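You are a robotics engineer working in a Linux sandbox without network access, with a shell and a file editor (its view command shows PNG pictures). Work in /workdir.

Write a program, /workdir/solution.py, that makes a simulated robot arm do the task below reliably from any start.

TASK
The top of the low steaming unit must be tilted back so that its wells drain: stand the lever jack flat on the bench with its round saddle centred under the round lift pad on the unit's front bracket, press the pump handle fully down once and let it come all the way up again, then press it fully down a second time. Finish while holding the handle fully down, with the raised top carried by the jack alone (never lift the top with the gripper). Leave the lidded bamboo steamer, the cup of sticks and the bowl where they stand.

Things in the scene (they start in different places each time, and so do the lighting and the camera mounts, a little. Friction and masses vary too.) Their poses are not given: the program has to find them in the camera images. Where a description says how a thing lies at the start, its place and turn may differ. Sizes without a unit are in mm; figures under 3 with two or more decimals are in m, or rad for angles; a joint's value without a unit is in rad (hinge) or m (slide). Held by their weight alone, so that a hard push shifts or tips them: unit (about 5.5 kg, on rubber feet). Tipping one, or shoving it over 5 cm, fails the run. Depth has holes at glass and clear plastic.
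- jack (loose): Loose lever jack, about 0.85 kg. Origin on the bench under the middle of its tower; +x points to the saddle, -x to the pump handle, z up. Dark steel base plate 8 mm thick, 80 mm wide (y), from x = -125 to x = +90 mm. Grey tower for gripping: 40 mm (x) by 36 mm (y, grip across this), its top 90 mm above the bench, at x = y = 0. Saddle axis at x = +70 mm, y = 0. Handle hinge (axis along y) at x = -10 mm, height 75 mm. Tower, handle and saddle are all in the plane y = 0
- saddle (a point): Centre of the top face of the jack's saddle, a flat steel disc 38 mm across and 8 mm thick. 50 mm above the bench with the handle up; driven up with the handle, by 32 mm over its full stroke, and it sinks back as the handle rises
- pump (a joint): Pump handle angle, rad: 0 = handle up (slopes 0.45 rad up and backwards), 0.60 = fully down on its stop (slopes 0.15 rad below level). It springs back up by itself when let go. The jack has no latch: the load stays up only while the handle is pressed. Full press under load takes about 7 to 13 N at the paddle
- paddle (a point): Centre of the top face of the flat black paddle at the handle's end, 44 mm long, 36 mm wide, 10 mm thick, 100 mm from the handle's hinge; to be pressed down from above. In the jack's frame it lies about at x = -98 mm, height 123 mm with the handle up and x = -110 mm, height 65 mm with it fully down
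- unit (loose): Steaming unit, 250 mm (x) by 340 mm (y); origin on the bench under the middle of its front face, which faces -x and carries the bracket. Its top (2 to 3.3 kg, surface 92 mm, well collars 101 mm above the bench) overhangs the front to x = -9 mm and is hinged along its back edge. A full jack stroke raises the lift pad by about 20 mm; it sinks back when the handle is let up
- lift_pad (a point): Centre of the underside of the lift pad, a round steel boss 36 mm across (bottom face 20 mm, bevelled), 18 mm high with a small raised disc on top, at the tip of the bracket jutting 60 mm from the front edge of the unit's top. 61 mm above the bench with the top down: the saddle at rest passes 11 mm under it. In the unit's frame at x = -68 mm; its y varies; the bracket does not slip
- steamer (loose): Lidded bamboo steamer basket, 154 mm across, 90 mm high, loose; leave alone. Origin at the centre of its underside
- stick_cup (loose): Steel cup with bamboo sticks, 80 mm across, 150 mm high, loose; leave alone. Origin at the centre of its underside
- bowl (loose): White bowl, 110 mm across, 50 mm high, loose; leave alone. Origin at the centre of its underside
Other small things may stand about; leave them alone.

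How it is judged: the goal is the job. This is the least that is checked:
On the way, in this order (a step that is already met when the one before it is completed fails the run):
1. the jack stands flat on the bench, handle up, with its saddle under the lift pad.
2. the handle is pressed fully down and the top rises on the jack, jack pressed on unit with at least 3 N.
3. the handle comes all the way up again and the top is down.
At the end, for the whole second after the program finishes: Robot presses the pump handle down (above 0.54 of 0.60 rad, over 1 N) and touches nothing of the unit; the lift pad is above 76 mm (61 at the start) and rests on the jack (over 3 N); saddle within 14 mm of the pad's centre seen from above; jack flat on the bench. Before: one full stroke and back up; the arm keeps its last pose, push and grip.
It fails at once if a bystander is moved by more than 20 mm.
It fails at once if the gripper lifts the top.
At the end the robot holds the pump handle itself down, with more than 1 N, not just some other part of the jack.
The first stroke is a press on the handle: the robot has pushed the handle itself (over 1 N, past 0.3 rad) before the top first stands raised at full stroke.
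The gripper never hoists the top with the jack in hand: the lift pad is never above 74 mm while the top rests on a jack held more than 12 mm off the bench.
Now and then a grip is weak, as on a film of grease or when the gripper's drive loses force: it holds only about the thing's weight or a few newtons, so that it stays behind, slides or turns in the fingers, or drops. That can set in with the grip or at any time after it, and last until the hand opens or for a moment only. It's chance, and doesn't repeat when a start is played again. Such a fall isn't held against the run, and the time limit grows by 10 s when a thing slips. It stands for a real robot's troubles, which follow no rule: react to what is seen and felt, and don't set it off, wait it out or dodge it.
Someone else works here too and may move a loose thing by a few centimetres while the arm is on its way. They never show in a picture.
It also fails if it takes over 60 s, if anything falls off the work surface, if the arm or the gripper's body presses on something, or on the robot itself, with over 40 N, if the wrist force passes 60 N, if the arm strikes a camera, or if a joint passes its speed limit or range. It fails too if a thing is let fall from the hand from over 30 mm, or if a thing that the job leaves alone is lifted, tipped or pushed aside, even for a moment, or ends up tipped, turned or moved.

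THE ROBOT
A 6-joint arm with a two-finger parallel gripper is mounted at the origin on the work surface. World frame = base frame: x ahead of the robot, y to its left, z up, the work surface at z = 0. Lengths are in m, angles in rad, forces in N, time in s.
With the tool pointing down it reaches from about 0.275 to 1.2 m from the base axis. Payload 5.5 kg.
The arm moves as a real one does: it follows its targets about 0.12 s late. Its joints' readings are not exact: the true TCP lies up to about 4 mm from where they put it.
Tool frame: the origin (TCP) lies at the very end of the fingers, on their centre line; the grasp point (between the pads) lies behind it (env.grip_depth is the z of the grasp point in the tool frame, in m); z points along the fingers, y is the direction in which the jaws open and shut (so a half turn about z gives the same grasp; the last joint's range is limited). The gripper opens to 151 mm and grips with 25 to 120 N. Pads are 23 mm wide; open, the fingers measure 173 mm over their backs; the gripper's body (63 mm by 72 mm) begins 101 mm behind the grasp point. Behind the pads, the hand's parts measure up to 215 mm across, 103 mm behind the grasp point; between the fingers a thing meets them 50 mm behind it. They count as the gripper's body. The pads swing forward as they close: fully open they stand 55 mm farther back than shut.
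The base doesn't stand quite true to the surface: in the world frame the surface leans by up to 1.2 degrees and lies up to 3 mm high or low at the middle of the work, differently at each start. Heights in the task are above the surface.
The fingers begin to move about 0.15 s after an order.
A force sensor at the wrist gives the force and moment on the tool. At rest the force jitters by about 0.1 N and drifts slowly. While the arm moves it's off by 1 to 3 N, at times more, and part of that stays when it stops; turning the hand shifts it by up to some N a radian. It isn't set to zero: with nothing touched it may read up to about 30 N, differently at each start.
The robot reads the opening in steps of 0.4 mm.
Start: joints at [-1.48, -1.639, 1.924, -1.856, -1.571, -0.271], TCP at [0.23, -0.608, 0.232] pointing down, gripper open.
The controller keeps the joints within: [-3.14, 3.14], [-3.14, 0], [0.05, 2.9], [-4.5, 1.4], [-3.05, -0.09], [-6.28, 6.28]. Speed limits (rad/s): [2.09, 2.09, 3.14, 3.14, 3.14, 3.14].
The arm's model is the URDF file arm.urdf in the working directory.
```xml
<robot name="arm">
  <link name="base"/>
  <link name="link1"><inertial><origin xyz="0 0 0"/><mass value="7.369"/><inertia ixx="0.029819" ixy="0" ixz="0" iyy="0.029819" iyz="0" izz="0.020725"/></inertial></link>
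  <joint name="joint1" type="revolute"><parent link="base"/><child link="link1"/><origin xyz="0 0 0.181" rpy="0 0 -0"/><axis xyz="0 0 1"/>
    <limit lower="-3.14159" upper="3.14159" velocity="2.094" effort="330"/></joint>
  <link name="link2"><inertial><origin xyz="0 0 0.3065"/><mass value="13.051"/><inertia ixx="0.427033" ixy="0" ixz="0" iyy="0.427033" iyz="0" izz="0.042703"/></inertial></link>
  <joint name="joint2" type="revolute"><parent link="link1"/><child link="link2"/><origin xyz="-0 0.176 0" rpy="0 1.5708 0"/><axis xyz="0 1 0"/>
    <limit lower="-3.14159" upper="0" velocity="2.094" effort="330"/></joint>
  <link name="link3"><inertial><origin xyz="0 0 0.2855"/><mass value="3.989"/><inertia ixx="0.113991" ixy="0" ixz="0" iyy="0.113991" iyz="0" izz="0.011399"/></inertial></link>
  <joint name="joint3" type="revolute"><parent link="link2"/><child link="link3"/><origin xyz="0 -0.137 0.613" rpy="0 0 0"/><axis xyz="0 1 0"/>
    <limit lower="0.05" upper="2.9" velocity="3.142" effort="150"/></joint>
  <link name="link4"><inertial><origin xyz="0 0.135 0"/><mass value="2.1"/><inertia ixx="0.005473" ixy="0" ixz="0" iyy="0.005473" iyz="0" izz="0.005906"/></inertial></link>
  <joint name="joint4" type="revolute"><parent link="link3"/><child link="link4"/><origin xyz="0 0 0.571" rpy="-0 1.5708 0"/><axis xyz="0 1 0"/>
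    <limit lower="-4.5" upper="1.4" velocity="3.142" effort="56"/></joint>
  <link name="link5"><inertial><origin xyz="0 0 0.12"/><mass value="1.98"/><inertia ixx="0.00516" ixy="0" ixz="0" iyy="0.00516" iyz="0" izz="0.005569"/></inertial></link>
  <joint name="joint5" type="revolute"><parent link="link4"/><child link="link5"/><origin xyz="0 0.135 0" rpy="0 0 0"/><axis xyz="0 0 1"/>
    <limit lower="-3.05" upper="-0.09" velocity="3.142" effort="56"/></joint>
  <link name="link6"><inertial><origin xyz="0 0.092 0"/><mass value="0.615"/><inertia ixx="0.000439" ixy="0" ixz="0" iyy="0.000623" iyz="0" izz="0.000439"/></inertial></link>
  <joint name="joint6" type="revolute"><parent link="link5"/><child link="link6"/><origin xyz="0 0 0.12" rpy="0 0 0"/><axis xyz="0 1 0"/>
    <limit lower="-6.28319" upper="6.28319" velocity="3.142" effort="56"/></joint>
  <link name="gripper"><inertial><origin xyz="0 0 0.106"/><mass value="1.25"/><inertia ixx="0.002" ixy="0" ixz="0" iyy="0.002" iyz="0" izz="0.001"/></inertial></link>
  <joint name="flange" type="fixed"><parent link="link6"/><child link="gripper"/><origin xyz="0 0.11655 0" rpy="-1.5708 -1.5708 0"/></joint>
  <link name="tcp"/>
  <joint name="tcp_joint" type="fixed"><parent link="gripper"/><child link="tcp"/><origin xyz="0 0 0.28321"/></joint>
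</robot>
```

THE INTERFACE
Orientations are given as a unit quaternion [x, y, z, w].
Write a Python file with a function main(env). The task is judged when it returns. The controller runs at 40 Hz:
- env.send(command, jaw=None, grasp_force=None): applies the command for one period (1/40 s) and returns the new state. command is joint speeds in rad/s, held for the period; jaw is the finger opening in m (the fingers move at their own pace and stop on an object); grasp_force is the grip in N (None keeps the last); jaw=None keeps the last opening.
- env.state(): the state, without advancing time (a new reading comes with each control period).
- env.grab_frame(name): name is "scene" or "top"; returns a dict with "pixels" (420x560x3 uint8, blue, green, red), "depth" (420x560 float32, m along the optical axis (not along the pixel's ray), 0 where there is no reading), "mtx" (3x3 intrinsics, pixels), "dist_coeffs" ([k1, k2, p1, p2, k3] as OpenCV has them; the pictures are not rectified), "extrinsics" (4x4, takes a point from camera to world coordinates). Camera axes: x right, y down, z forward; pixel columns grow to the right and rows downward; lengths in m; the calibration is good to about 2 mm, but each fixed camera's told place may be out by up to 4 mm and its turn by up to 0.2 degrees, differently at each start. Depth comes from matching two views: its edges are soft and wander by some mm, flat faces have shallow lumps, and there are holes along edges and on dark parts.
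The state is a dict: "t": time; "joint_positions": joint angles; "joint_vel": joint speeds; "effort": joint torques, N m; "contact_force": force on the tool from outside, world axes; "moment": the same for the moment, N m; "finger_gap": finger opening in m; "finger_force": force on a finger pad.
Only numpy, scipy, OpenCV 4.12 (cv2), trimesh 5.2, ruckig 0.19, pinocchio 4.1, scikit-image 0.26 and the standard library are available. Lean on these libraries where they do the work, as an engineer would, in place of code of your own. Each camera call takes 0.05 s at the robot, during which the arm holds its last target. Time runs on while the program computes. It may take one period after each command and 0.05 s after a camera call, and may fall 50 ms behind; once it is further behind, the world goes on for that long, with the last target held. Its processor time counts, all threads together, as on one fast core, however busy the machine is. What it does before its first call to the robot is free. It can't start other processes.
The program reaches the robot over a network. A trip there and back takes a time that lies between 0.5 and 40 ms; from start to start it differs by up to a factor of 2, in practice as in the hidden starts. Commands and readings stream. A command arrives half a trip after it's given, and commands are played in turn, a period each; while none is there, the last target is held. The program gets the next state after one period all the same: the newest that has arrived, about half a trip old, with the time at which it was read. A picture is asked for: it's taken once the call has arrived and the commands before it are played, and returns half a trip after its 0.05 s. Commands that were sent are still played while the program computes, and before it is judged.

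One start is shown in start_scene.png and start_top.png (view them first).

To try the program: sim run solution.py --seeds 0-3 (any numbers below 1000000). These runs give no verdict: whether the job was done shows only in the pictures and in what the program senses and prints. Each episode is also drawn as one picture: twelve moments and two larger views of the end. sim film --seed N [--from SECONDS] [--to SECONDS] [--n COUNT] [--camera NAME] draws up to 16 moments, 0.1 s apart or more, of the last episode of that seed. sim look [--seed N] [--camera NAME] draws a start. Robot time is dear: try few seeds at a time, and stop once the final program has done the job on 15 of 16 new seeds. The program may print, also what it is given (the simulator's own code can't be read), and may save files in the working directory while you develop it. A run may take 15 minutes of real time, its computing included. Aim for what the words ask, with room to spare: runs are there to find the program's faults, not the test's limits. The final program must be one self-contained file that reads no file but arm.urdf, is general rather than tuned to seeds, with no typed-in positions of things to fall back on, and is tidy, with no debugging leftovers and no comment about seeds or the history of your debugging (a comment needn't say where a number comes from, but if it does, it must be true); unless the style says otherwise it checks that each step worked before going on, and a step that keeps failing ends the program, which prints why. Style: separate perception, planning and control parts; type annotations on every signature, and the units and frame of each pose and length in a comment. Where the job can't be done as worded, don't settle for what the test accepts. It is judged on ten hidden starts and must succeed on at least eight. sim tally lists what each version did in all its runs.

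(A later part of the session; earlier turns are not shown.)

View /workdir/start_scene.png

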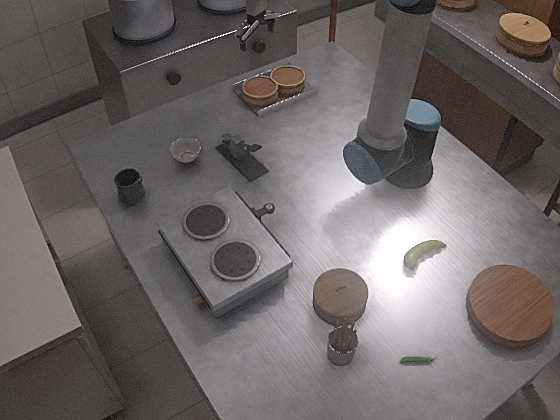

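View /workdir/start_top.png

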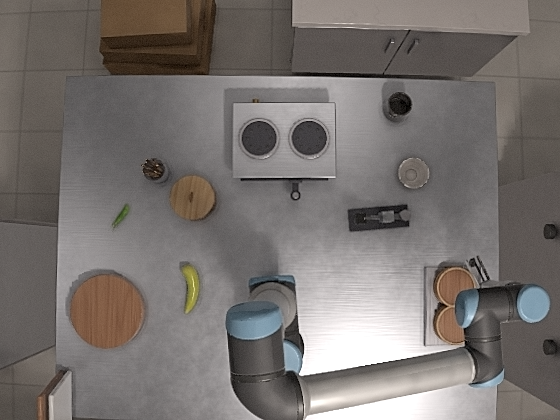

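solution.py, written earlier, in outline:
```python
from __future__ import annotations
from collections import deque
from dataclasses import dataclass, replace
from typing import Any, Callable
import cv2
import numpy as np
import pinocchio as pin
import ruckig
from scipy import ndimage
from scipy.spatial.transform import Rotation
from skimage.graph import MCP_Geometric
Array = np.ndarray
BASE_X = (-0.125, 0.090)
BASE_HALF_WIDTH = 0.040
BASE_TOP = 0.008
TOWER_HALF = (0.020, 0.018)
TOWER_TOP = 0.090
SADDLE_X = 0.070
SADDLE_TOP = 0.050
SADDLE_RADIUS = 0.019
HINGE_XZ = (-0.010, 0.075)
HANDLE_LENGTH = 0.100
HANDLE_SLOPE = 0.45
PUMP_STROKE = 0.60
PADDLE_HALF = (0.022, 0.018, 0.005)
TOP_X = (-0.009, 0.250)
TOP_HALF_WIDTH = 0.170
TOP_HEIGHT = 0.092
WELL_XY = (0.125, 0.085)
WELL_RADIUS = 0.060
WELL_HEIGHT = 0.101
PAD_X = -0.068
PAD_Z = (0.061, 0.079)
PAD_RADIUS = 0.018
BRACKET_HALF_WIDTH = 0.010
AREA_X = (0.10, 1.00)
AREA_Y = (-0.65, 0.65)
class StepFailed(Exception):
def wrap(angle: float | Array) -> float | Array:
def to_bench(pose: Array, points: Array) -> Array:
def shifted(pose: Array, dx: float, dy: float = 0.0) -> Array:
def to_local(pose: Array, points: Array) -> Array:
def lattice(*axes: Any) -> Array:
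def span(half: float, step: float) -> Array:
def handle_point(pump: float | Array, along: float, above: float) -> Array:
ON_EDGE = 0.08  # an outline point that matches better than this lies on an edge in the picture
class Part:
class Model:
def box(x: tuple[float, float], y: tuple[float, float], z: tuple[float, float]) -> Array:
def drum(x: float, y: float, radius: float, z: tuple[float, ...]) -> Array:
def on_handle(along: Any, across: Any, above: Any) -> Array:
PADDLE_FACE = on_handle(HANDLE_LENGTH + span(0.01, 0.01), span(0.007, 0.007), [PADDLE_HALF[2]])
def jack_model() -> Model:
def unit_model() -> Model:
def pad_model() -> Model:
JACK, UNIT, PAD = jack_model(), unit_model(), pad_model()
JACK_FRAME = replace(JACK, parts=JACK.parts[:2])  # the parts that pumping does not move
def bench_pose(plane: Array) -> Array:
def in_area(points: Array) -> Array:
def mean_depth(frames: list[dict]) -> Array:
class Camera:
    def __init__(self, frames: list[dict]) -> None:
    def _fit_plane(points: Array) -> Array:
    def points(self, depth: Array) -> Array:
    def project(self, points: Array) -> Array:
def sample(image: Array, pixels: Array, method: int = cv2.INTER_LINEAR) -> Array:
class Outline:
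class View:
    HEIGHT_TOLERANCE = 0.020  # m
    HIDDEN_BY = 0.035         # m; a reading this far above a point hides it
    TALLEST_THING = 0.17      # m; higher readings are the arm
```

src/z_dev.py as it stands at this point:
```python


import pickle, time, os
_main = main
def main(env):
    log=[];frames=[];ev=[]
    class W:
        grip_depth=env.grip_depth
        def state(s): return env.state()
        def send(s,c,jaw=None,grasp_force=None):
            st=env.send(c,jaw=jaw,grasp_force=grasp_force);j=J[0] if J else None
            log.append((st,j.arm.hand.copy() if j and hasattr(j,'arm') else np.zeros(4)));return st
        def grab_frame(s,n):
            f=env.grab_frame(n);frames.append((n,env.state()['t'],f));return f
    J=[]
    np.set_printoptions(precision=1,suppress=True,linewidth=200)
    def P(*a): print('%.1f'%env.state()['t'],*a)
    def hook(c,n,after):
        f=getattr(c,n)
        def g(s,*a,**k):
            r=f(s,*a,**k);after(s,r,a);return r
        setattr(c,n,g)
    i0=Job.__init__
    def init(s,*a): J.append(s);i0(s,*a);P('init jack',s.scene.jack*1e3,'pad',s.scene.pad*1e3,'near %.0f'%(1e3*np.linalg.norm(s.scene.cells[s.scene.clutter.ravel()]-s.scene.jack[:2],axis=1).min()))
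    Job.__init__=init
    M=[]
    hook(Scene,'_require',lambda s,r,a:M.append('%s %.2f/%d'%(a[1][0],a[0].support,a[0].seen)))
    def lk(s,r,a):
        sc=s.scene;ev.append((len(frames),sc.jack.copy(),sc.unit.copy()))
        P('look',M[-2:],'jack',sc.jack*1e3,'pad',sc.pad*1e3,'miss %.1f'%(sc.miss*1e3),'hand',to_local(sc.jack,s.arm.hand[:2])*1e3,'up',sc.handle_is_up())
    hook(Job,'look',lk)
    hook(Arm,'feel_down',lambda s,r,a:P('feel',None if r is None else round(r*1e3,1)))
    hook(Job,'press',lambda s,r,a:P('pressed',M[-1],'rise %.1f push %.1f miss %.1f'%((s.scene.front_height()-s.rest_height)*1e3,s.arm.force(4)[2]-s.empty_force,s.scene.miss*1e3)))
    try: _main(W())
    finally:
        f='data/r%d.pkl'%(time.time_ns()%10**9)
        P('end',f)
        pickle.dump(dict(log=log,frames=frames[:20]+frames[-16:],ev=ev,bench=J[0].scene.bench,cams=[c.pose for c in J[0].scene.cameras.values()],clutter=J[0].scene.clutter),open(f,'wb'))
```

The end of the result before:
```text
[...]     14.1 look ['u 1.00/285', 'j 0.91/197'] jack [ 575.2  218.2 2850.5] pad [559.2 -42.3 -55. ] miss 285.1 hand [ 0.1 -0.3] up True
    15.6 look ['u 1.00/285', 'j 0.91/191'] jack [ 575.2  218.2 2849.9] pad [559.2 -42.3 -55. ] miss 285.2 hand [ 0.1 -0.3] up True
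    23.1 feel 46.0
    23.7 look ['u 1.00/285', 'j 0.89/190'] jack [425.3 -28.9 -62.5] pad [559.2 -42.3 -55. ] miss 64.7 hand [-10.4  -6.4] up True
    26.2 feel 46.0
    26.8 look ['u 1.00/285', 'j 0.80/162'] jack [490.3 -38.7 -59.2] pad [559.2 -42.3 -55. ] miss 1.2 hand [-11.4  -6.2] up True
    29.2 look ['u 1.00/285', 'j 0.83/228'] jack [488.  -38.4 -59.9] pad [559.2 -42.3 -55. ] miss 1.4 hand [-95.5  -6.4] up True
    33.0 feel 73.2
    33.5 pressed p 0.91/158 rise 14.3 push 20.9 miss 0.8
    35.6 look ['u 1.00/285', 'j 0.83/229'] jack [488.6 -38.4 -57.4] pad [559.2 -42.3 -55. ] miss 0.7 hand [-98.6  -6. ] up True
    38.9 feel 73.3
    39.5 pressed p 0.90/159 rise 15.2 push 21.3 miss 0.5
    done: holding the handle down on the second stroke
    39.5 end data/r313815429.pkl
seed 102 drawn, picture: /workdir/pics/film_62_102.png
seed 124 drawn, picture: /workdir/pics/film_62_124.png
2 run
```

```bash
cd /workdir; cat > t8.py <<'E'
import pickle,sys
from solution import *
class Env:
    def __init__(s,fr):s.fr=fr;s.k=0
    def grab_frame(s,n):
        m,t,f=s.fr[s.k];assert m==n;s.k+=1;return f
for f in sys.argv[1:]:
    D=pickle.load(open(f,'rb'));env=Env(D['frames']);sc=Scene(env);sc.jack=D['ev'][-1][1]
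    env.k=28;sc.look();a=sc.handle_is_up();sc.look_under_load();print('up:',a,'pressed:',sc.handle_is_up())
E
python3 t8.py data/r326690892.pkl data/r313815429.pkl
python3 - <<'E'
s=open('dev.py').read()
s=s.replace("            st=env.send(c,jaw=jaw","""            if DROP[0] is not None:
                DROP[0]-=1
                if -8<DROP[0]<=0: jaw=0.045
            st=env.send(c,jaw=jaw""")
s=s.replace("    J=[]\n","""    J=[];DROP=[None];N=[0];m0=Job.move_jack
    def mj(s,p,l,v):
        N[0]+=1
        if N[0]==1: DROP[0]=40+28
        if N[0]==3: DROP[0]=28+24
        return m0(s,p,l,v)
    Job.move_jack=mj
""")
open('drop.py','w').write(s)
E
sim run drop.py --seeds 1,109 | cut -c1-200
```

```bash
cd /workdir; sed -n '95,$p' solution.py | sed -n '1,480p'
```

```text
up: True pressed: True
up: True pressed: True
seed 1: ran (49.71 s, 2.86 s of it while the program computed)
  peaks (forces smoothed over 0.04 s; joint_speed as a share of its limit): {'wrist_N': 25.23, 'joint_speed': 0.43}
  printed:
    1.2 init jack [  458.1   394.9 -2737.6] pad [ 628.7   74.5 -183.8] near 146
    5.3 look ['u 1.00/291', 'j 0.96/173'] jack [  458.4   394.6 -2734.1] pad [ 628.7   74.5 -183.8] miss 374.8 hand [ 0.2 -0.4] up True
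    6.5 look ['u 1.00/291', 'j 0.96/168'] jack [  458.4   394.3 -2734.1] pad [ 628.7   74.5 -183.8] miss 374.6 hand [ 0.  -0.7] up True
    8.0 look ['u 1.00/291', 'j 0.93/146'] jack [  458.7   394.7 -2735.9] pad [ 628.7   74.5 -183.8] miss 374.9 hand [ 0.4 -0.5] up True
    11.2 s: the jack slipped
    13.2 look ['u 1.00/291', 'j 0.93/163'] jack [  450.2   315.7 -1963.2] pad [ 628.7   74.5 -183.8] miss 270.7 hand [10.6 -0.5] up True
    14.2 look ['u 1.00/291', 'j 0.94/155'] jack [  450.2   315.7 -1962.1] pad [ 628.7   74.5 -183.8] miss 270.7 hand [0. 0.] up True
    15.4 look ['u 1.00/291', 'j 0.95/133'] jack [  449.8   315.  -1961.2] pad [ 628.7   74.5 -183.8] miss 270.4 hand [-0.7  0.1] up True
    16.9 look ['u 1.00/291', 'j 0.93/125'] jack [  449.5   315.  -1967.3] pad [ 628.7   74.5 -183.8] miss 271.1 hand [-0.9  0.4] up True
    22.9 feel 46.2
    23.4 look ['u 1.00/291', 'j 0.94/182'] jack [ 493.1  107.6 -171.6] pad [ 628.7   74.5 -183.8] miss 69.9 hand [-6.6 -7.4] up True
    25.0 s: the jack slipped
    27.0 look ['u 1.00/291', 'j 0.94/171'] jack [ 545.8   90.  -192.5] pad [ 628.7   74.5 -183.8] miss 14.4 hand [ 4.7 -7.1] up True
    27.9 look ['u 1.00/291', 'j 0.94/173'] jack [ 545.8   90.  -192.5] pad [ 628.7   74.5 -183.8] miss 14.4 hand [ 0.2 -7.4] up True
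    29.2 look ['u 1.00/291', 'j 0.93/169'] jack [ 545.9   90.3 -189.1] pad [ 628.7   74.5 -183.8] miss 14.3 hand [ 0.1 -7.7] up True
    30.6 look ['u 1.00/291', 'j 0.91/171'] jack [ 545.9   89.9 -191.6] pad [ 628.7   74.5 -183.8] miss 14.2 hand [ 0.  -7.4] up True
    32.5 look ['u 1.00/291', 'j 0.92/175'] jack [ 546.2   89.6 -190.9] pad [ 628.7   74.5 -183.8] miss 13.9 hand [-0.4 -7.1] up True
    34.3 feel 45.7
    34.8 look ['u 1.00/291', 'j 0.93/168'] jack [ 559.2   87.6 -187.7] pad [ 628.7   74.5 -183.8] miss 0.7 hand [ 0.3 -7.3] up True
    37.4 look ['u 1.00/291', 'j 0.95/247'] jack [ 558.2   87.3 -187. ] pad [ 628.7   74.5 -183.8] miss 1.7 hand [-96.8  -6.7] up True
    41.6 feel 68.2
    42.2 pressed p 0.97/171 rise 14.8 push 19.8 miss 1.4
    44.3 look ['u 1.00/291', 'j 0.94/242'] jack [ 558.5   87.6 -186.6] pad [ 628.7   74.5 -183.8] miss 1.4 hand [-98.   -7.7] up True
    47.8 feel 68.0
    48.3 pressed p 0.96/172 rise 15.7 push 21.4 miss 1.4
    done: holding the handle down on the second stroke
    48.3 end data/r69877462.pkl
seed 109: ran (70.26 s, 4.71 s of it while the program computed)
  peaks (forces smoothed over 0.04 s; joint_speed as a share of its limit): {'wrist_N': 23.99, 'joint_speed': 0.37}
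  printed:
    1.2 init jack [  556.3   363.  -1032. ] pad [ 551.6   56.9 -145.3] near 105
    5.6 look ['u 1.00/288', 'j 0.88/184'] jack [  557.    363.3 -1039.1] pad [ 551.6   56.9 -145.3] miss 249.5 hand [-0.1 -0.7] up True
    6.8 look ['u 1.00/288', 'j 0.89/191'] jack [  557.    363.3 -1037.4] pad [ 551.6   56.9 -145.3] miss 249.6 hand [-0.1 -0.7] up True
    8.3 look ['u 1.00/288', 'j 0.89/194'] jack [  557.    363.3 -1039.1] pad [ 551.6   56.9 -145.3] miss 249.5 hand [-0.1 -0.7] up True
    11.6 s: the jack slipped
    13.6 look ['u 1.00/288', 'j 0.91/219'] jack [ 450.3  220.5 -424.1] pad [ 551.6   56.9 -145.3] miss 139.9 hand [3.7 1.2] up True
    14.6 look ['u 1.00/288', 'j 0.91/225'] jack [ 450.3  220.5 -425.9] pad [ 551.6   56.9 -145.3] miss 139.9 hand [ 0.1 -0. ] up True
    15.8 look ['u 1.00/288', 'j 0.91/224'] jack [ 450.3  220.5 -425.2] pad [ 551.6   56.9 -145.3] miss 139.9 hand [ 0.1 -0. ] up True
    17.4 look ['u 1.00/288', 'j 0.92/210'] jack [ 450.3  220.2 -424.8] pad [ 551.6   56.9 -145.3] miss 139.6 hand [-0.1  0.3] up True
    18.6 s: no clear way for the jack to the lift pad
    20.4 look ['u 1.00/288', 'j 0.91/224'] jack [ 449.9  219.5 -426.6] pad [ 551.6   56.9 -145.3] miss 139.0 hand [-0.  1.] up True
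    21.1 look ['u 1.00/288', 'j 0.91/225'] jack [ 449.9  219.5 -428. ] pad [ 551.6   56.9 -145.3] miss 138.9 hand [0. 0.] up True
    22.3 look ['u 1.00/288', 'j 0.91/222'] jack [ 450.1  219.3 -426.8] pad [ 551.6   56.9 -145.3] miss 138.7 hand [-0.3  0.1] up True
    23.9 look ['u 1.00/288', 'j 0.91/215'] jack [ 449.8  219.  -429.7] pad [ 551.6   56.9 -145.3] miss 138.3 hand [-0.1  0.5] up True
    25.2 s: no clear way for the jack to the lift pad
    27.0 look ['u 1.00/288', 'j 0.91/229'] jack [ 449.8  218.3 -430.4] pad [ 551.6   56.9 -145.3] miss 137.7 hand [-0.4  1.1] up True
    27.8 look ['u 1.00/288', 'j 0.91/225'] jack [ 449.8  218.3 -430.4] pad [ 551.6   56.9 -145.3] miss 137.7 hand [0. 0.] up True
    29.0 look ['u 1.00/288', 'j 0.91/226'] jack [ 449.9  218.2 -429.3] pad [ 551.6   56.9 -145.3] miss 137.6 hand [-0.1  0. ] up True
    30.4 look ['u 1.00/288', 'j 0.91/216'] jack [ 449.9  218.2 -428.6] pad [ 551.6   56.9 -145.3] miss 137.6 hand [-0.1  0. ] up True
    37.2 feel 49.6
    37.2 s: the jack has slid down or turned in the fingers
    39.0 look ['u 1.00/288', 'j 0.90/188'] jack [ 407.7   77.7 -144.5] pad [ 551.6   56.9 -145.3] miss 75.4 hand [0.3 0.3] up True
    39.7 look ['u 1.00/288', 'j 0.90/188'] jack [ 407.7   77.3 -146. ] pad [ 551.6   56.9 -145.3] miss 75.4 hand [-0.   0.3] up True
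    40.9 look ['u 1.00/288', 'j 0.91/199'] jack [ 407.5   77.3 -148.5] pad [ 551.6   56.9 -145.3] miss 75.6 hand [0.1 0.4] up True
    42.4 look ['u 1.00/288', 'j 0.91/193'] jack [ 407.5   77.3 -146.9] pad [ 551.6   56.9 -145.3] miss 75.5 hand [0.1 0.4] up True
    44.1 look ['u 1.00/288', 'j 0.87/196'] jack [ 408.2   76.9 -146. ] pad [ 551.6   56.9 -145.3] miss 74.8 hand [-0.6  0.7] up True
    45.7 s: the jack slipped
    47.7 look ['u 1.00/288', 'j 0.86/165'] jack [ 462.4   69.3 -155.8] pad [ 551.6   56.9 -145.3] miss 20.1 hand [12.4  1.3] up True
    48.6 look ['u 1.00/288', 'j 0.86/175'] jack [ 462.4   69.7 -153.3] pad [ 551.6   56.9 -145.3] miss 20.1 hand [0.  0.3] up True
    50.0 look ['u 1.00/288', 'j 0.87/169'] jack [ 462.4   69.7 -153.1] pad [ 551.6   56.9 -145.3] miss 20.1 hand [0.  0.3] up True
    51.5 look ['u 1.00/288', 'j 0.87/170'] jack [ 462.2   69.2 -156.4] pad [ 551.6   56.9 -145.3] miss 20.4 hand [0.3 0.8] up True
    53.3 look ['u 1.00/288', 'j 0.86/176'] jack [ 463.2   69.1 -154.2] pad [ 551.6   56.9 -145.3] miss 19.3 hand [-0.8  0.8] up True
    55.2 feel 45.7
    55.8 look ['u 1.00/288', 'j 0.83/169'] jack [ 481.7   66.9 -148. ] pad [ 551.6   56.9 -145.3] miss 0.8 hand [-0.1  1. ] up True
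    58.4 look ['u 1.00/288', 'j 0.86/251'] jack [ 480.7   67.2 -142. ] pad [ 551.6   56.9 -145.3] miss 1.8 hand [-96.8   1.4] up True
    62.2 feel 72.5
    62.7 pressed p 0.87/178 rise 15.0 push 21.6 miss 2.0
    64.9 look ['u 1.00/288', 'j 0.86/252'] jack [ 480.3   67.2 -143.4] pad [ 551.6   56.9 -145.3] miss 2.1 hand [-97.5   0.9] up True
    68.3 feel 72.5
    68.9 pressed p 0.88/178 rise 15.4 push 20.8 miss 2.2
    done: holding the handle down on the second stroke
    68.9 end data/r710738760.pkl
seed 1 drawn, picture: /workdir/pics/film_64_1.png
seed 109 drawn, picture: /workdir/pics/film_64_109.png
2 run
```

```text
def span(half: float, step: float) -> Array:
    """Values from -half to +half, about a step apart, with zero among them."""
    return np.linspace(-half, half, 2 * round(half / step) + 1)


def handle_point(pump: float | Array, along: float, above: float) -> Array:
    """A point of the handle as (x, z) in the jack frame, m, at the pump angle (rad).

    It lies `along` (m) the handle from its hinge and `above` (m) its centre line.
    """
    slope = HANDLE_SLOPE - pump
    return np.stack([HINGE_XZ[0] - along * np.cos(slope) + above * np.sin(slope),
                     HINGE_XZ[1] + along * np.sin(slope) + above * np.cos(slope)], -1)


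# ---------------------------------------------------------------------------------------------
# Perception
# ---------------------------------------------------------------------------------------------

ON_EDGE = 0.08  # an outline point that matches better than this lies on an edge in the picture


@dataclass
class Part:
    """A convex part of a thing."""
    vertices: Array       # N x 3, m, in the thing's frame
    tone: float           # rough brightness, the bench being 1
    glints: bool = False  # may mirror a lamp and look brighter than the bench instead


@dataclass
class Model:
    """What a thing looks like. All points are N x 3, m, in the thing's frame."""
    parts: list[Part]        # the first lies under the rest
    surfaces: list[Array]    # groups of points on faces that look up
    dark: Array              # points on dark faces


def box(x: tuple[float, float], y: tuple[float, float], z: tuple[float, float]) -> Array:
    """Corners of a box with the given ranges, m."""
    return lattice(x, y, z)


def drum(x: float, y: float, radius: float, z: tuple[float, ...]) -> Array:
    """Rim points of an upright cylinder, m."""
    angle, height = lattice(np.linspace(0, 2 * np.pi, 24, endpoint=False), z).T
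    return np.column_stack([x + radius * np.cos(angle), y + radius * np.sin(angle), height])


def on_handle(along: Any, across: Any, above: Any) -> Array:
    """A lattice of points of the raised handle (m, from its hinge) in the jack frame."""
    a, y, h = lattice(along, across, above).T
    x, z = handle_point(0.0, a, h).T
    return np.column_stack([x, y, z])


PADDLE_FACE = on_handle(HANDLE_LENGTH + span(0.01, 0.01), span(0.007, 0.007), [PADDLE_HALF[2]])


def jack_model() -> Model:
    """The jack with its handle up."""
    (tx, ty), (px, py, pz) = TOWER_HALF, PADDLE_HALF
    plate = lattice(np.linspace(-0.112, 0.078, 7), (-0.030, 0.030), [BASE_TOP])
    return Model(
        parts=[Part(box(BASE_X, (-BASE_HALF_WIDTH, BASE_HALF_WIDTH), (0, BASE_TOP)), 0.35),
               Part(box((-tx, tx), (-ty, ty), (BASE_TOP, TOWER_TOP)), 0.75),
               Part(drum(SADDLE_X, 0, SADDLE_RADIUS, (SADDLE_TOP - 0.008, SADDLE_TOP)), 0.85),
               Part(drum(SADDLE_X, 0, 0.016, (BASE_TOP, SADDLE_TOP - 0.008)), 0.7),
               Part(on_handle(HANDLE_LENGTH + np.array([-px, px]), (-py, py), (-pz, pz)), 0.35, True)],
        surfaces=[plate, PADDLE_FACE,
                  lattice((-0.009, 0.009), (-0.007, 0.007), [TOWER_TOP]),
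                  lattice(SADDLE_X + np.array([-0.005, 0.005]), (-0.005, 0.005), [SADDLE_TOP])],
        dark=plate)


def unit_model() -> Model:
    """The unit's top with its two wells, without the bracket."""
    wells = [(WELL_XY[0], side * WELL_XY[1]) for side in (-1, 1)]
    return Model(
        parts=[Part(drum(x, y, WELL_RADIUS, (WELL_HEIGHT,)), 0.3) for x, y in wells],
        surfaces=[lattice(np.linspace(TOP_X[0] + 0.012, TOP_X[1] - 0.012, 5),
                          span(TOP_HALF_WIDTH - 0.012, 0.06), [TOP_HEIGHT])],
        dark=np.vstack([drum(x, y, WELL_RADIUS - 0.008, (WELL_HEIGHT,))[::2] for x, y in wells]))


def pad_model() -> Model:
    """The lift pad and its bracket; origin on the bench under the pad, axes as the unit's."""
    reach, low, high = 0.045, PAD_Z[0] + 0.006, PAD_Z[1]
    bracket = lattice((0.020, 0.030, 0.040), [0.0], [high])
    return Model(
        parts=[Part(box((0, reach), (-BRACKET_HALF_WIDTH, BRACKET_HALF_WIDTH), (low, high)), 0.35),
               Part(drum(0, 0, PAD_RADIUS, (low, high)), 0.35)],
        surfaces=[lattice(span(0.006, 0.006), span(0.006, 0.006), [high]), bracket],
        dark=np.vstack([bracket, drum(0, 0, PAD_RADIUS - 0.003, (high,))[::3]]))


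JACK, UNIT, PAD = jack_model(), unit_model(), pad_model()
JACK_FRAME = replace(JACK, parts=JACK.parts[:2])  # the parts that pumping does not move


def bench_pose(plane: Array) -> Array:
    """The bench frame in the world (4 x 4, m) for the plane z = a x + b y + c, given as [a, b, c]."""
    pose = np.eye(4)
    pose[:3, :3] = Rotation.from_euler("xy", [np.arctan(plane[1]), -np.arctan(plane[0])]).as_matrix()
    pose[2, 3] = plane[2]
    return pose


def in_area(points: Array) -> Array:
    """Which of the points (... x 3, m, bench frame) lie over the working area."""
    x, y = points[..., 0], points[..., 1]
    return (x > AREA_X[0]) & (x < AREA_X[1]) & (y > AREA_Y[0]) & (y < AREA_Y[1])


def mean_depth(frames: list[dict]) -> Array:
    """Depth (m) averaged over the frames, NaN where none of them has a reading."""
    depth = np.array([frame["depth"] for frame in frames])
    count = (depth > 0).sum(0)
    return np.where(count > 0, depth.sum(0) / np.maximum(count, 1), np.nan).astype(np.float32)


class Camera:
    """A fixed camera, levelled against the bench as its own depth shows it."""

    def __init__(self, frames: list[dict]) -> None:
        first = frames[0]
        self.matrix = np.array(first["mtx"], float)
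        self.distortion = np.array(first["dist_coeffs"], float)
        rows, cols = first["depth"].shape
        pixels = lattice(np.arange(rows), np.arange(cols))[:, None, ::-1].astype(np.float32)
        flat = cv2.undistortPointsIter(pixels, self.matrix, self.distortion, None, None,
                                       (cv2.TERM_CRITERIA_COUNT, 10, 0))
        self.rays = np.dstack([flat.reshape(rows, cols, 2), np.ones((rows, cols), np.float32)])
        self.pose = np.array(first["extrinsics"], float)  # camera to world, then to bench, m
        self.plane = self._fit_plane(self.points(mean_depth(frames))[::2, ::2])
        self.pose = np.linalg.inv(bench_pose(self.plane)) @ self.pose

    @staticmethod
    def _fit_plane(points: Array) -> Array:
        """[a, b, c] of the plane z = a x + b y + c through most of the points (m, world frame)."""
        points = points[in_area(points) & (np.abs(points[..., 2]) < 0.04)].astype(float)
        if len(points) < 1000:
            raise StepFailed("the bench is not in view")
        design = np.column_stack([points[:, :2], np.ones(len(points))])
        near = np.ones(len(points), bool)
        for band in (0.020, 0.012, 0.010, 0.010):
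            plane = np.linalg.lstsq(design[near], points[near, 2], rcond=None)[0]
            near = np.abs(design @ plane - points[:, 2]) < band
        return plane

    def points(self, depth: Array) -> Array:
        """The point (m, bench frame) that each pixel of a depth picture (m) shows."""
        return cv2.transform(self.rays * depth[..., None], self.pose[:3])

    def project(self, points: Array) -> Array:
        """Pixels (... x 2) of points (... x 3, m, bench frame)."""
        local = cv2.transform(points.astype(np.float32).reshape(1, -1, 3),
                              np.linalg.inv(self.pose)[:3]).reshape(points.shape)
        x, y = local[..., 0] / local[..., 2], local[..., 1] / local[..., 2]
        k1, k2, p1, p2, k3 = self.distortion.tolist()
        (fx, _, cx), (_, fy, cy) = self.matrix[:2].tolist()
        r2 = x * x + y * y
        radial = 1 + r2 * (k1 + r2 * (k2 + r2 * k3))
        return np.stack([fx * (x * radial + 2 * p1 * x * y + p2 * (r2 + 2 * x * x)) + cx,
                         fy * (y * radial + 2 * p2 * x * y + p1 * (r2 + 2 * y * y)) + cy], -1)


def sample(image: Array, pixels: Array, method: int = cv2.INTER_LINEAR) -> Array:
    """Values of a picture at pixels (rows x cols x 2)."""
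    chunks = np.array_split(pixels, len(pixels) // 30000 + 1)
    return np.concatenate([cv2.remap(image, chunk, None, method) for chunk in chunks])


@dataclass
class Outline:
    """Points of a thing's outline that one camera can see."""
    points: Array    # N x 3, m, in the thing's frame
    contrast: Array  # N x 2, expected step in brightness along the picture's columns and rows
    glints: Array    # N, whether the step may have the other sign


class View:
    """One camera's averaged pictures, prepared for matching models against them."""

    HEIGHT_TOLERANCE = 0.020  # m
    HIDDEN_BY = 0.035         # m; a reading this far above a point hides it
    TALLEST_THING = 0.17      # m; higher readings are the arm

    def __init__(self, camera: Camera, frames: list[dict]) -> None:
        self.camera = camera
        self.points = camera.points(mean_depth(frames))  # m, bench frame
        self.height = np.ascontiguousarray(self.points[..., 2])
        # Pixels of the arm, with the band of holes and soft depth along its edges.
        self.arm = cv2.dilate((self.height > self.TALLEST_THING).astype(np.uint8), np.ones((11, 11)))
        grey = np.mean([cv2.cvtColor(f["pixels"], cv2.COLOR_BGR2GRAY) for f in frames], 0)
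        grey = cv2.GaussianBlur(grey.astype(np.float32), (0, 0), 0.6)
        backdrop = cv2.morphologyEx(cv2.blur(grey, (5, 5)), cv2.MORPH_CLOSE, np.ones((51, 51)))
        backdrop = cv2.blur(backdrop, (21, 21)) + 1
        self.darkness = np.clip((0.75 - grey / backdrop) / 0.15, -1, 1)
        self.gradient = np.dstack([cv2.Sobel(grey, -1, 1, 0, scale=0.25) / backdrop,
                                   cv2.Sobel(grey, -1, 0, 1, scale=0.25) / backdrop])

    def excess(self, pose: Array, points: Array) -> tuple[Array, Array]:
        """Pixels of a thing's points (m) at planar poses, and how far (m) the readings lie above them."""
        pixels = self.camera.project(to_bench(pose.astype(np.float32), points))
        return pixels, sample(self.height, pixels, cv2.INTER_NEAREST) - points[:, 2]

    def area_score(self, model: Model, poses: Array) -> Array:
        """How well heights and dark faces agree (-1 to 1) with the model at each planar pose."""
        scores = []
        for surface in model.surfaces:
            excess = self.excess(poses, surface)[1]
            scores.append((np.abs(excess) < self.HEIGHT_TOLERANCE).mean(1)
                          - (excess < -self.HEIGHT_TOLERANCE).mean(1))
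        pixels, excess = self.excess(poses, model.dark)
        dark = (sample(self.darkness, pixels) * ~(excess > self.HIDDEN_BY)).mean(1)
        return 0.6 * np.mean(scores, 0) + 0.4 * dark

    def outline(self, model: Model, pose: Array) -> Outline:
        """The unhidden edges of the model at a planar pose."""
        tones = np.ones(self.height.shape, np.float32)
        owner = np.full(self.height.shape, -1, np.int16)
        eye = self.camera.pose[:3, 3]
        order = model.parts[:1] + sorted(model.parts[1:], key=lambda part: -np.linalg.norm(
            to_bench(pose, part.vertices).mean(0) - eye))
        points, normals, index = [], [], []
        for i, part in enumerate(order):
            pixels = self.camera.project(to_bench(pose, part.vertices))
            hull = cv2.convexHull(pixels, returnPoints=False).ravel()
            polygon = np.round(pixels[hull] * 16).astype(np.int32)
            cv2.fillConvexPoly(tones, polygon, part.tone, shift=4)
            cv2.fillConvexPoly(owner, polygon, i, shift=4)
            for a, b in zip(hull, np.roll(hull, -1)):
                side = pixels[b] - pixels[a]
                count = int(np.linalg.norm(side) / 2) + 1
                share = (np.arange(count)[:, None] + 0.5) / count
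                points.append(part.vertices[a] + share * (part.vertices[b] - part.vertices[a]))
                normals += [np.array([side[1], -side[0]]) / np.linalg.norm(side)] * count
                index += [i] * count
        points, normals = np.vstack(points), np.array(normals)
        pixels, excess = self.excess(pose[None], points)
        step = (sample(tones, pixels + 1.8 * normals, cv2.INTER_NEAREST)[0]
                - np.array([part.tone for part in order])[index])
        keep = ((sample(owner, pixels, cv2.INTER_NEAREST)[0] <= index)
                & (sample(self.arm, pixels, cv2.INTER_NEAREST)[0] == 0)
                & ~(excess[0] > self.HIDDEN_BY) & (np.abs(step) > 0.2))
        glints = np.array([part.glints for part in order])[index]
        return Outline(points[keep], (normals * step[:, None])[keep], glints[keep])

    def edge_match(self, outline: Outline, poses: Array) -> Array:
        """Poses x points: how well the picture's edges agree with an outline at planar poses."""
        if len(outline.points) == 0:
            return np.zeros((len(poses), 0))
        pixels = self.camera.project(to_bench(poses.astype(np.float32), outline.points))
        match = np.tanh(2 * np.einsum("pnk,nk->pn", sample(self.gradient, pixels), outline.contrast))
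        return np.where(outline.glints, np.abs(match), match)


@dataclass
class Match:
    """Where a model fits the pictures, and how well."""
    pose: Array     # planar pose, bench frame
    support: float  # share of the unhidden outline, weighted by contrast, that lies on an edge
    seen: int       # number of unhidden outline points


def around(pose: Array, reach: float, step: float, turn: float, turn_step: float) -> Array:
    """A lattice of planar poses within reach (m) and turn (rad) of a planar pose."""
    return pose + lattice(span(reach, step), span(reach, step), span(turn, turn_step))


def best_by_area(views: list[View], model: Model, poses: Array) -> Array:
    """The planar pose amid those of `poses` that suit heights and dark faces best."""
    score = sum(view.area_score(model, poses) for view in views)
    best = poses[score.argmax()]
    offsets = poses[score > score.max() - 0.03] - best
    offsets[:, 2] = wrap(offsets[:, 2])
    return best + offsets[(np.abs(offsets) < [0.02, 0.02, 0.3]).all(1)].mean(0)


def fit_edges(views: list[View], model: Model, pose: Array, turn: float = 0.12) -> Match:
    """Refine a planar pose, by up to about 15 mm and `turn` (rad), on the edges in the pictures."""
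    for reach, step, scale in ((0.012, 0.002, 1.0), (0.003, 0.001, 0.25), (0.001, 0.00033, 0.06)):
        outlines = [view.outline(model, pose) for view in views]
        poses = around(pose, reach, step, turn * scale, 0.12 * scale / 4)
        match = np.hstack([v.edge_match(o, poses) for v, o in zip(views, outlines)])
        best = match.sum(1).argmax()
        pose = poses[best]
    weights = (np.vstack([outline.contrast for outline in outlines]) ** 2).sum(1)
    support = weights[match[best] > ON_EDGE].sum() / max(weights.sum(), 1e-9)
    return Match(pose, float(support), len(weights))


def spots_at_height(views: list[View], height: float, cell: float) -> Array:
    """Bench positions (N x 2, m), on a grid of `cell` (m), where something is `height` (m) high."""
    spots = [v.points[in_area(v.points) & (np.abs(v.height - height) < 0.015)] for v in views]
    return np.unique(np.round(np.vstack(spots)[:, :2] / cell), axis=0) * cell


def with_yaws(spots: Array, step: float) -> Array:
    """Planar poses at each of the spots (N x 2, m, bench frame) all round, a step (rad) apart."""
    yaws = np.arange(-np.pi, np.pi, step)
    return np.column_stack([np.repeat(spots, len(yaws), 0), np.tile(yaws, len(spots))])


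def pad_places(unit: Array) -> Array:
    """The planar poses that the lift pad may have along the front of the unit at a planar pose."""
    return np.array([shifted(unit, PAD_X, y) for y in span(TOP_HALF_WIDTH, 0.002)])


def find_pad(views: list[View], unit: Array) -> Match:
    """Search for the lift pad of the unit at a planar pose."""
    return fit_edges(views, PAD, best_by_area(views, PAD, pad_places(unit)), turn=0.0)


def find_unit(view: View) -> Match:
    """Search one view for the unit, the widest thing of its height."""
    raised = in_area(view.points) & (np.abs(view.height - TOP_HEIGHT) < 0.025)
    raised = cv2.morphologyEx(raised.astype(np.uint8), cv2.MORPH_CLOSE, np.ones((3, 3)))
    inside = cv2.distanceTransform(raised, cv2.DIST_L2, 3)
    if not raised.any():
        raise StepFailed("nothing on the bench is as high as the unit")
    core = view.points[inside > 0.9 * inside.max()]
    centres = np.nanmedian(core[:, :2], 0) + lattice(span(0.05, 0.01), span(0.05, 0.01))
    poses = with_yaws(centres, 0.1)
    poses[:, :2] = to_bench(poses, np.array([[-WELL_XY[0], 0.0]]))[:, 0]
    pose = best_by_area([view], UNIT, poses)
    pose = fit_edges([view], UNIT, best_by_area([view], UNIT, around(pose, 0.015, 0.005, 0.1, 0.025))).pose
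    # The top looks the same after a half turn: the front is the side with the bracket.
    fronts = [pose, shifted(pose, 2 * WELL_XY[0]) + [0, 0, np.pi]]
    front = max(fronts, key=lambda front: view.area_score(PAD, pad_places(front)).max())
    return fit_edges([view], UNIT, front)


def find_jack(views: list[View], unit: Array, near: Array | None = None) -> Match:
    """Search for the jack: everywhere, or within some cm of the planar pose `near`."""
    if near is None:
        spots = spots_at_height(views, TOWER_TOP, 0.012)
        spots = spots[~over_unit(unit, spots, 0.0)]
        if len(spots) == 0:
            raise StepFailed("nothing on the bench is as high as the jack's tower")
        poses = with_yaws(spots, 0.12)
    else:
        poses = around(near, 0.07, 0.01, 0.6, 0.1)
    pose = best_by_area(views, JACK, poses)
    pose = best_by_area(views, JACK, around(pose, 0.012, 0.004, 0.12, 0.04))
    return fit_edges(views, JACK, fit_edges(views, JACK, pose, turn=0.24).pose)


def over_unit(unit: Array, points: Array, margin: float) -> Array:
    """Which bench points (N x 2, m) lie within margin (m) of the top of the unit at a planar pose."""
    x, y = to_local(unit, points).T
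    return (x > TOP_X[0] - margin) & (x < TOP_X[1] + margin) & (np.abs(y) < TOP_HALF_WIDTH + margin)


def over_jack(jack: Array, points: Array, margin: float) -> Array:
    """Which bench points (N x 2, m) lie within margin (m) of the plate of the jack at a planar pose."""
    x, y = to_local(jack, points).T
    return (x > BASE_X[0] - margin) & (x < BASE_X[1] + margin) & (np.abs(y) < BASE_HALF_WIDTH + margin)


def over_bracket(pad: Array, points: Array, margin: float) -> Array:
    """Which bench points (N x 2, m) lie within margin (m) of the bracket, given the pad's planar pose."""
    x, y = to_local(pad, points).T
    return (x > -PAD_RADIUS - margin) & (x < -PAD_X) & (np.abs(y) < PAD_RADIUS + margin)


class Scene:
    """What the cameras have shown: the bench, the jack, the unit and the things around them."""

    CELL = 0.005          # m, of the obstacle map
    LOWEST_THING = 0.018  # m; lower readings cannot be told from the bench
    SMALLEST_THING = 12   # cells; smaller specks are noise in the depth
    MIN_SUPPORT = 0.6     # of a match that is believed at all
    SURE_SUPPORT = 0.78   # of a match that needs no wider search
    MIN_PAD_SUPPORT = 0.5  # the pad is small, and is sought along one line only
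    MIN_SEEN = 25

    def __init__(self, env: Any) -> None:
        self.env = env
        frames = self._grab(4)
        self.cameras = {name: Camera(shots) for name, shots in frames.items()}
        # bench frame in the world, 4 x 4, m
        self.bench = bench_pose(np.mean([camera.plane for camera in self.cameras.values()], 0))
        top, side = self._views(frames)
        from_top = self._require(find_unit(top), "unit")
        from_side = self._require(fit_edges([side], UNIT, fit_edges([side], UNIT, from_top).pose), "unit")
        # Each camera is off by some mm: meet halfway between where the two see the unit's middle.
        gap = shifted(from_side, WELL_XY[0])[:2] - shifted(from_top, WELL_XY[0])[:2]
        top.camera.pose[:2, 3] += gap / 2
        side.camera.pose[:2, 3] -= gap / 2
        self.views = self._views(frames)  # the latest: top, scene
        self.unit = fit_edges(self.views, UNIT, from_top).pose  # planar pose
        pad = self._require(find_pad(self.views, self.unit), "lift pad", self.MIN_PAD_SUPPORT)
        self.pad_y = float(to_local(self.unit, pad[:2])[1])  # m, unit frame
        self.jack = self._require(find_jack(self.views, self.unit), "jack")  # planar pose
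        self.cells = lattice(np.arange(*AREA_X, self.CELL), np.arange(*AREA_Y, self.CELL))  # m, bench
        self.clutter = np.zeros((len(np.arange(*AREA_X, self.CELL)),
                                 len(np.arange(*AREA_Y, self.CELL))), bool)
        self._map_clutter()

    @property
    def pad(self) -> Array:
        """Planar pose of the lift pad, with the unit's yaw."""
        return shifted(self.unit, PAD_X, self.pad_y)

    @property
    def miss(self) -> float:
        """Distance (m) between the saddle and the lift pad, seen from above."""
        return float(np.linalg.norm(shifted(self.jack, SADDLE_X)[:2] - self.pad[:2]))

    def _grab(self, count: int) -> dict[str, list[dict]]:
        return {name: [self.env.grab_frame(name) for _ in range(count)] for name in ("top", "scene")}

    def _views(self, frames: dict[str, list[dict]]) -> list[View]:
        return [View(self.cameras[name], shots) for name, shots in frames.items()]

    def _require(self, match: Match, name: str, support: float = MIN_SUPPORT) -> Array:
        """The planar pose of a match, if it can be trusted."""
        if match.support < support or match.seen < self.MIN_SEEN:
            raise StepFailed(f"cannot make out the {name} "
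                             f"({match.support:.0%} of {match.seen} outline points fit)")
        return match.pose

    def look(self) -> None:
        """Find the unit and the jack anew, first near where they were."""
        self.views = self._views(self._grab(2))
        unit = fit_edges(self.views, UNIT, self.unit, turn=0.03)
        if unit.support < 0.9 or np.any(np.abs(unit.pose - self.unit) > [0.002, 0.002, 0.01]):
            guess = best_by_area(self.views, UNIT, around(self.unit, 0.07, 0.007, 0.3, 0.05))
            unit = fit_edges(self.views, UNIT, fit_edges(self.views, UNIT, guess).pose)
        self.unit = self._require(unit, "unit")
        jack = find_jack(self.views, self.unit, self.jack)
        if jack.support < self.SURE_SUPPORT or jack.seen < self.MIN_SEEN:
            jack = max(jack, find_jack(self.views, self.unit), key=lambda m: m.support * m.seen)
        self.jack = self._require(jack, "jack")
        self._map_clutter()

    def look_under_load(self) -> None:
        """Take new pictures with the handle down, and find the jack by its plate and tower alone."""
        self.views = self._views(self._grab(2))
        self.jack = self._require(fit_edges(self.views, JACK_FRAME, self.jack), "pressed jack")

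    def _map_clutter(self) -> None:
        """Note where other things stand, in the cells that the top camera sees past the arm."""
        view = self.views[0]
        # Soft depth edges smear the jack and the unit over the bench behind them.
        known = self._known(view.points[..., :2].reshape(-1, 2)).reshape(view.height.shape)
        smear = cv2.dilate((known & (view.height > SADDLE_TOP)).astype(np.uint8), np.ones((7, 7)))
        points = view.points[in_area(view.points) & (view.arm == 0) & (smear == 0)]
        index = np.round((points[:, :2] - self.cells[0]) / self.CELL).astype(int)
        flat = np.ravel_multi_index(index.T, self.clutter.shape, mode="clip")
        seen, raised = (cv2.blur(np.bincount(flat, weights, self.clutter.size).astype(np.float32)
                                 .reshape(self.clutter.shape), (3, 3))
                        for weights in (None, points[:, 2] > self.LOWEST_THING))
        clutter = np.where(seen > 0.5, raised > 0.4 * seen, self.clutter)
        clutter &= ~self._known(self.cells).reshape(clutter.shape)
        blobs = ndimage.label(clutter, np.ones((3, 3)))[0]
        self.clutter = clutter & (np.bincount(blobs.ravel())[blobs] >= self.SMALLEST_THING)

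    def _known(self, points: Array) -> Array:
        """Which bench points (N x 2, m) belong to the jack or the unit."""
        return (over_jack(self.jack, points, 0.012) | over_unit(self.unit, points, 0.015)
                | over_bracket(self.pad, points, 0.015))

    def front_height(self) -> float:
        """Height (m) of the front of the unit's top over its nominal one, in the latest pictures."""
        points = lattice(np.arange(0.012, 0.05, 0.004), span(0.14, 0.004), [TOP_HEIGHT])
        excess = np.array([view.excess(self.unit[None], points)[1][0] for view in self.views])
        medians = [np.median(e[np.abs(e) < 0.04]) for e in excess if (np.abs(e) < 0.04).mean() > 0.3]
        if not medians:
            raise StepFailed("the unit's top is hidden")
        return float(np.mean(medians))

    def handle_is_up(self) -> bool:
        """Whether the latest pictures show the paddle in its raised place, by its edges or its depth."""
        edges, heights = [], []
        for view in self.views:
            outline = view.outline(JACK, self.jack)
            edges += list(view.edge_match(outline, self.jack[None])[0][outline.glints] > ON_EDGE)
```

```bash
cd /workdir; sed -i "s/a=sc.handle_is_up();sc.look_under_load();print('up:',a,'pressed:',sc.handle_is_up())/a=sc.handle_is_up();j=sc.jack;r=[]\n    for o in ((0,.06),(0,-.06),(-.06,0)):sc.jack=shifted(j,*o);r.append(sc.handle_is_up())\n    print('up:',a,'paddle absent:',r)/" t8.py; python3 t8.py data/r326690892.pkl data/r313815429.pkl data/r69877462.pkl
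python3 - <<'E'
s=open('drop.py').read()
s=s.replace("    Job.move_jack=mj\n","""    Job.move_jack=mj
    c0=Job.carry;C=[0]
    def cy(s,g):
        C[0]+=1
        if C[0]==2: raise RuntimeError('stop')
        return c0(s,g)
    Job.carry=cy
""").replace("sc.unit.copy()))","sc.unit.copy(),sc.clutter.copy()))")
open('drop2.py','w').write(s)
E
sim run drop2.py --seeds 109 | cut -c1-200 | tail -14
```

```text
up: True paddle absent: [False, False, False]
up: True paddle absent: [False, False, False]
up: True paddle absent: [False, False, False]
                    ^^^^^^^^^^^^^^^^^^^^^^^^^^
    RuntimeError: stop
    1.4 init jack [  556.3   363.  -1032. ] pad [ 551.6   56.9 -145.3] near 105
    5.8 look ['u 1.00/288', 'j 0.88/183'] jack [  557.    363.3 -1038.2] pad [ 551.6   56.9 -145.3] miss 249.5 hand [-0.1 -0.7] up True
    7.1 look ['u 1.00/288', 'j 0.88/200'] jack [  557.1   363.3 -1037.7] pad [ 551.6   56.9 -145.3] miss 249.5 hand [-0.2 -0.8] up True
    8.7 look ['u 1.00/288', 'j 0.90/195'] jack [  557.1   363.3 -1035.9] pad [ 551.6   56.9 -145.3] miss 249.6 hand [-0.2 -0.8] up True
    11.9 s: the jack slipped
    13.9 look ['u 1.00/288', 'j 0.90/211'] jack [ 457.8  220.4 -380.9] pad [ 551.6   56.9 -145.3] miss 140.5 hand [2.8 1.2] up True
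    14.9 look ['u 1.00/288', 'j 0.91/216'] jack [ 457.8  220.4 -380.9] pad [ 551.6   56.9 -145.3] miss 140.5 hand [0. 0.] up True
    16.1 look ['u 1.00/288', 'j 0.90/213'] jack [ 457.8  220.5 -381.5] pad [ 551.6   56.9 -145.3] miss 140.6 hand [ 0.  -0.1] up True
    17.6 look ['u 1.00/288', 'j 0.91/206'] jack [ 457.8  220.1 -382.6] pad [ 551.6   56.9 -145.3] miss 140.2 hand [-0.1  0.2] up True
    18.8 end data/r158133766.pkl
seed 109 drawn, picture: /workdir/pics/film_65_109.png
1 run
```

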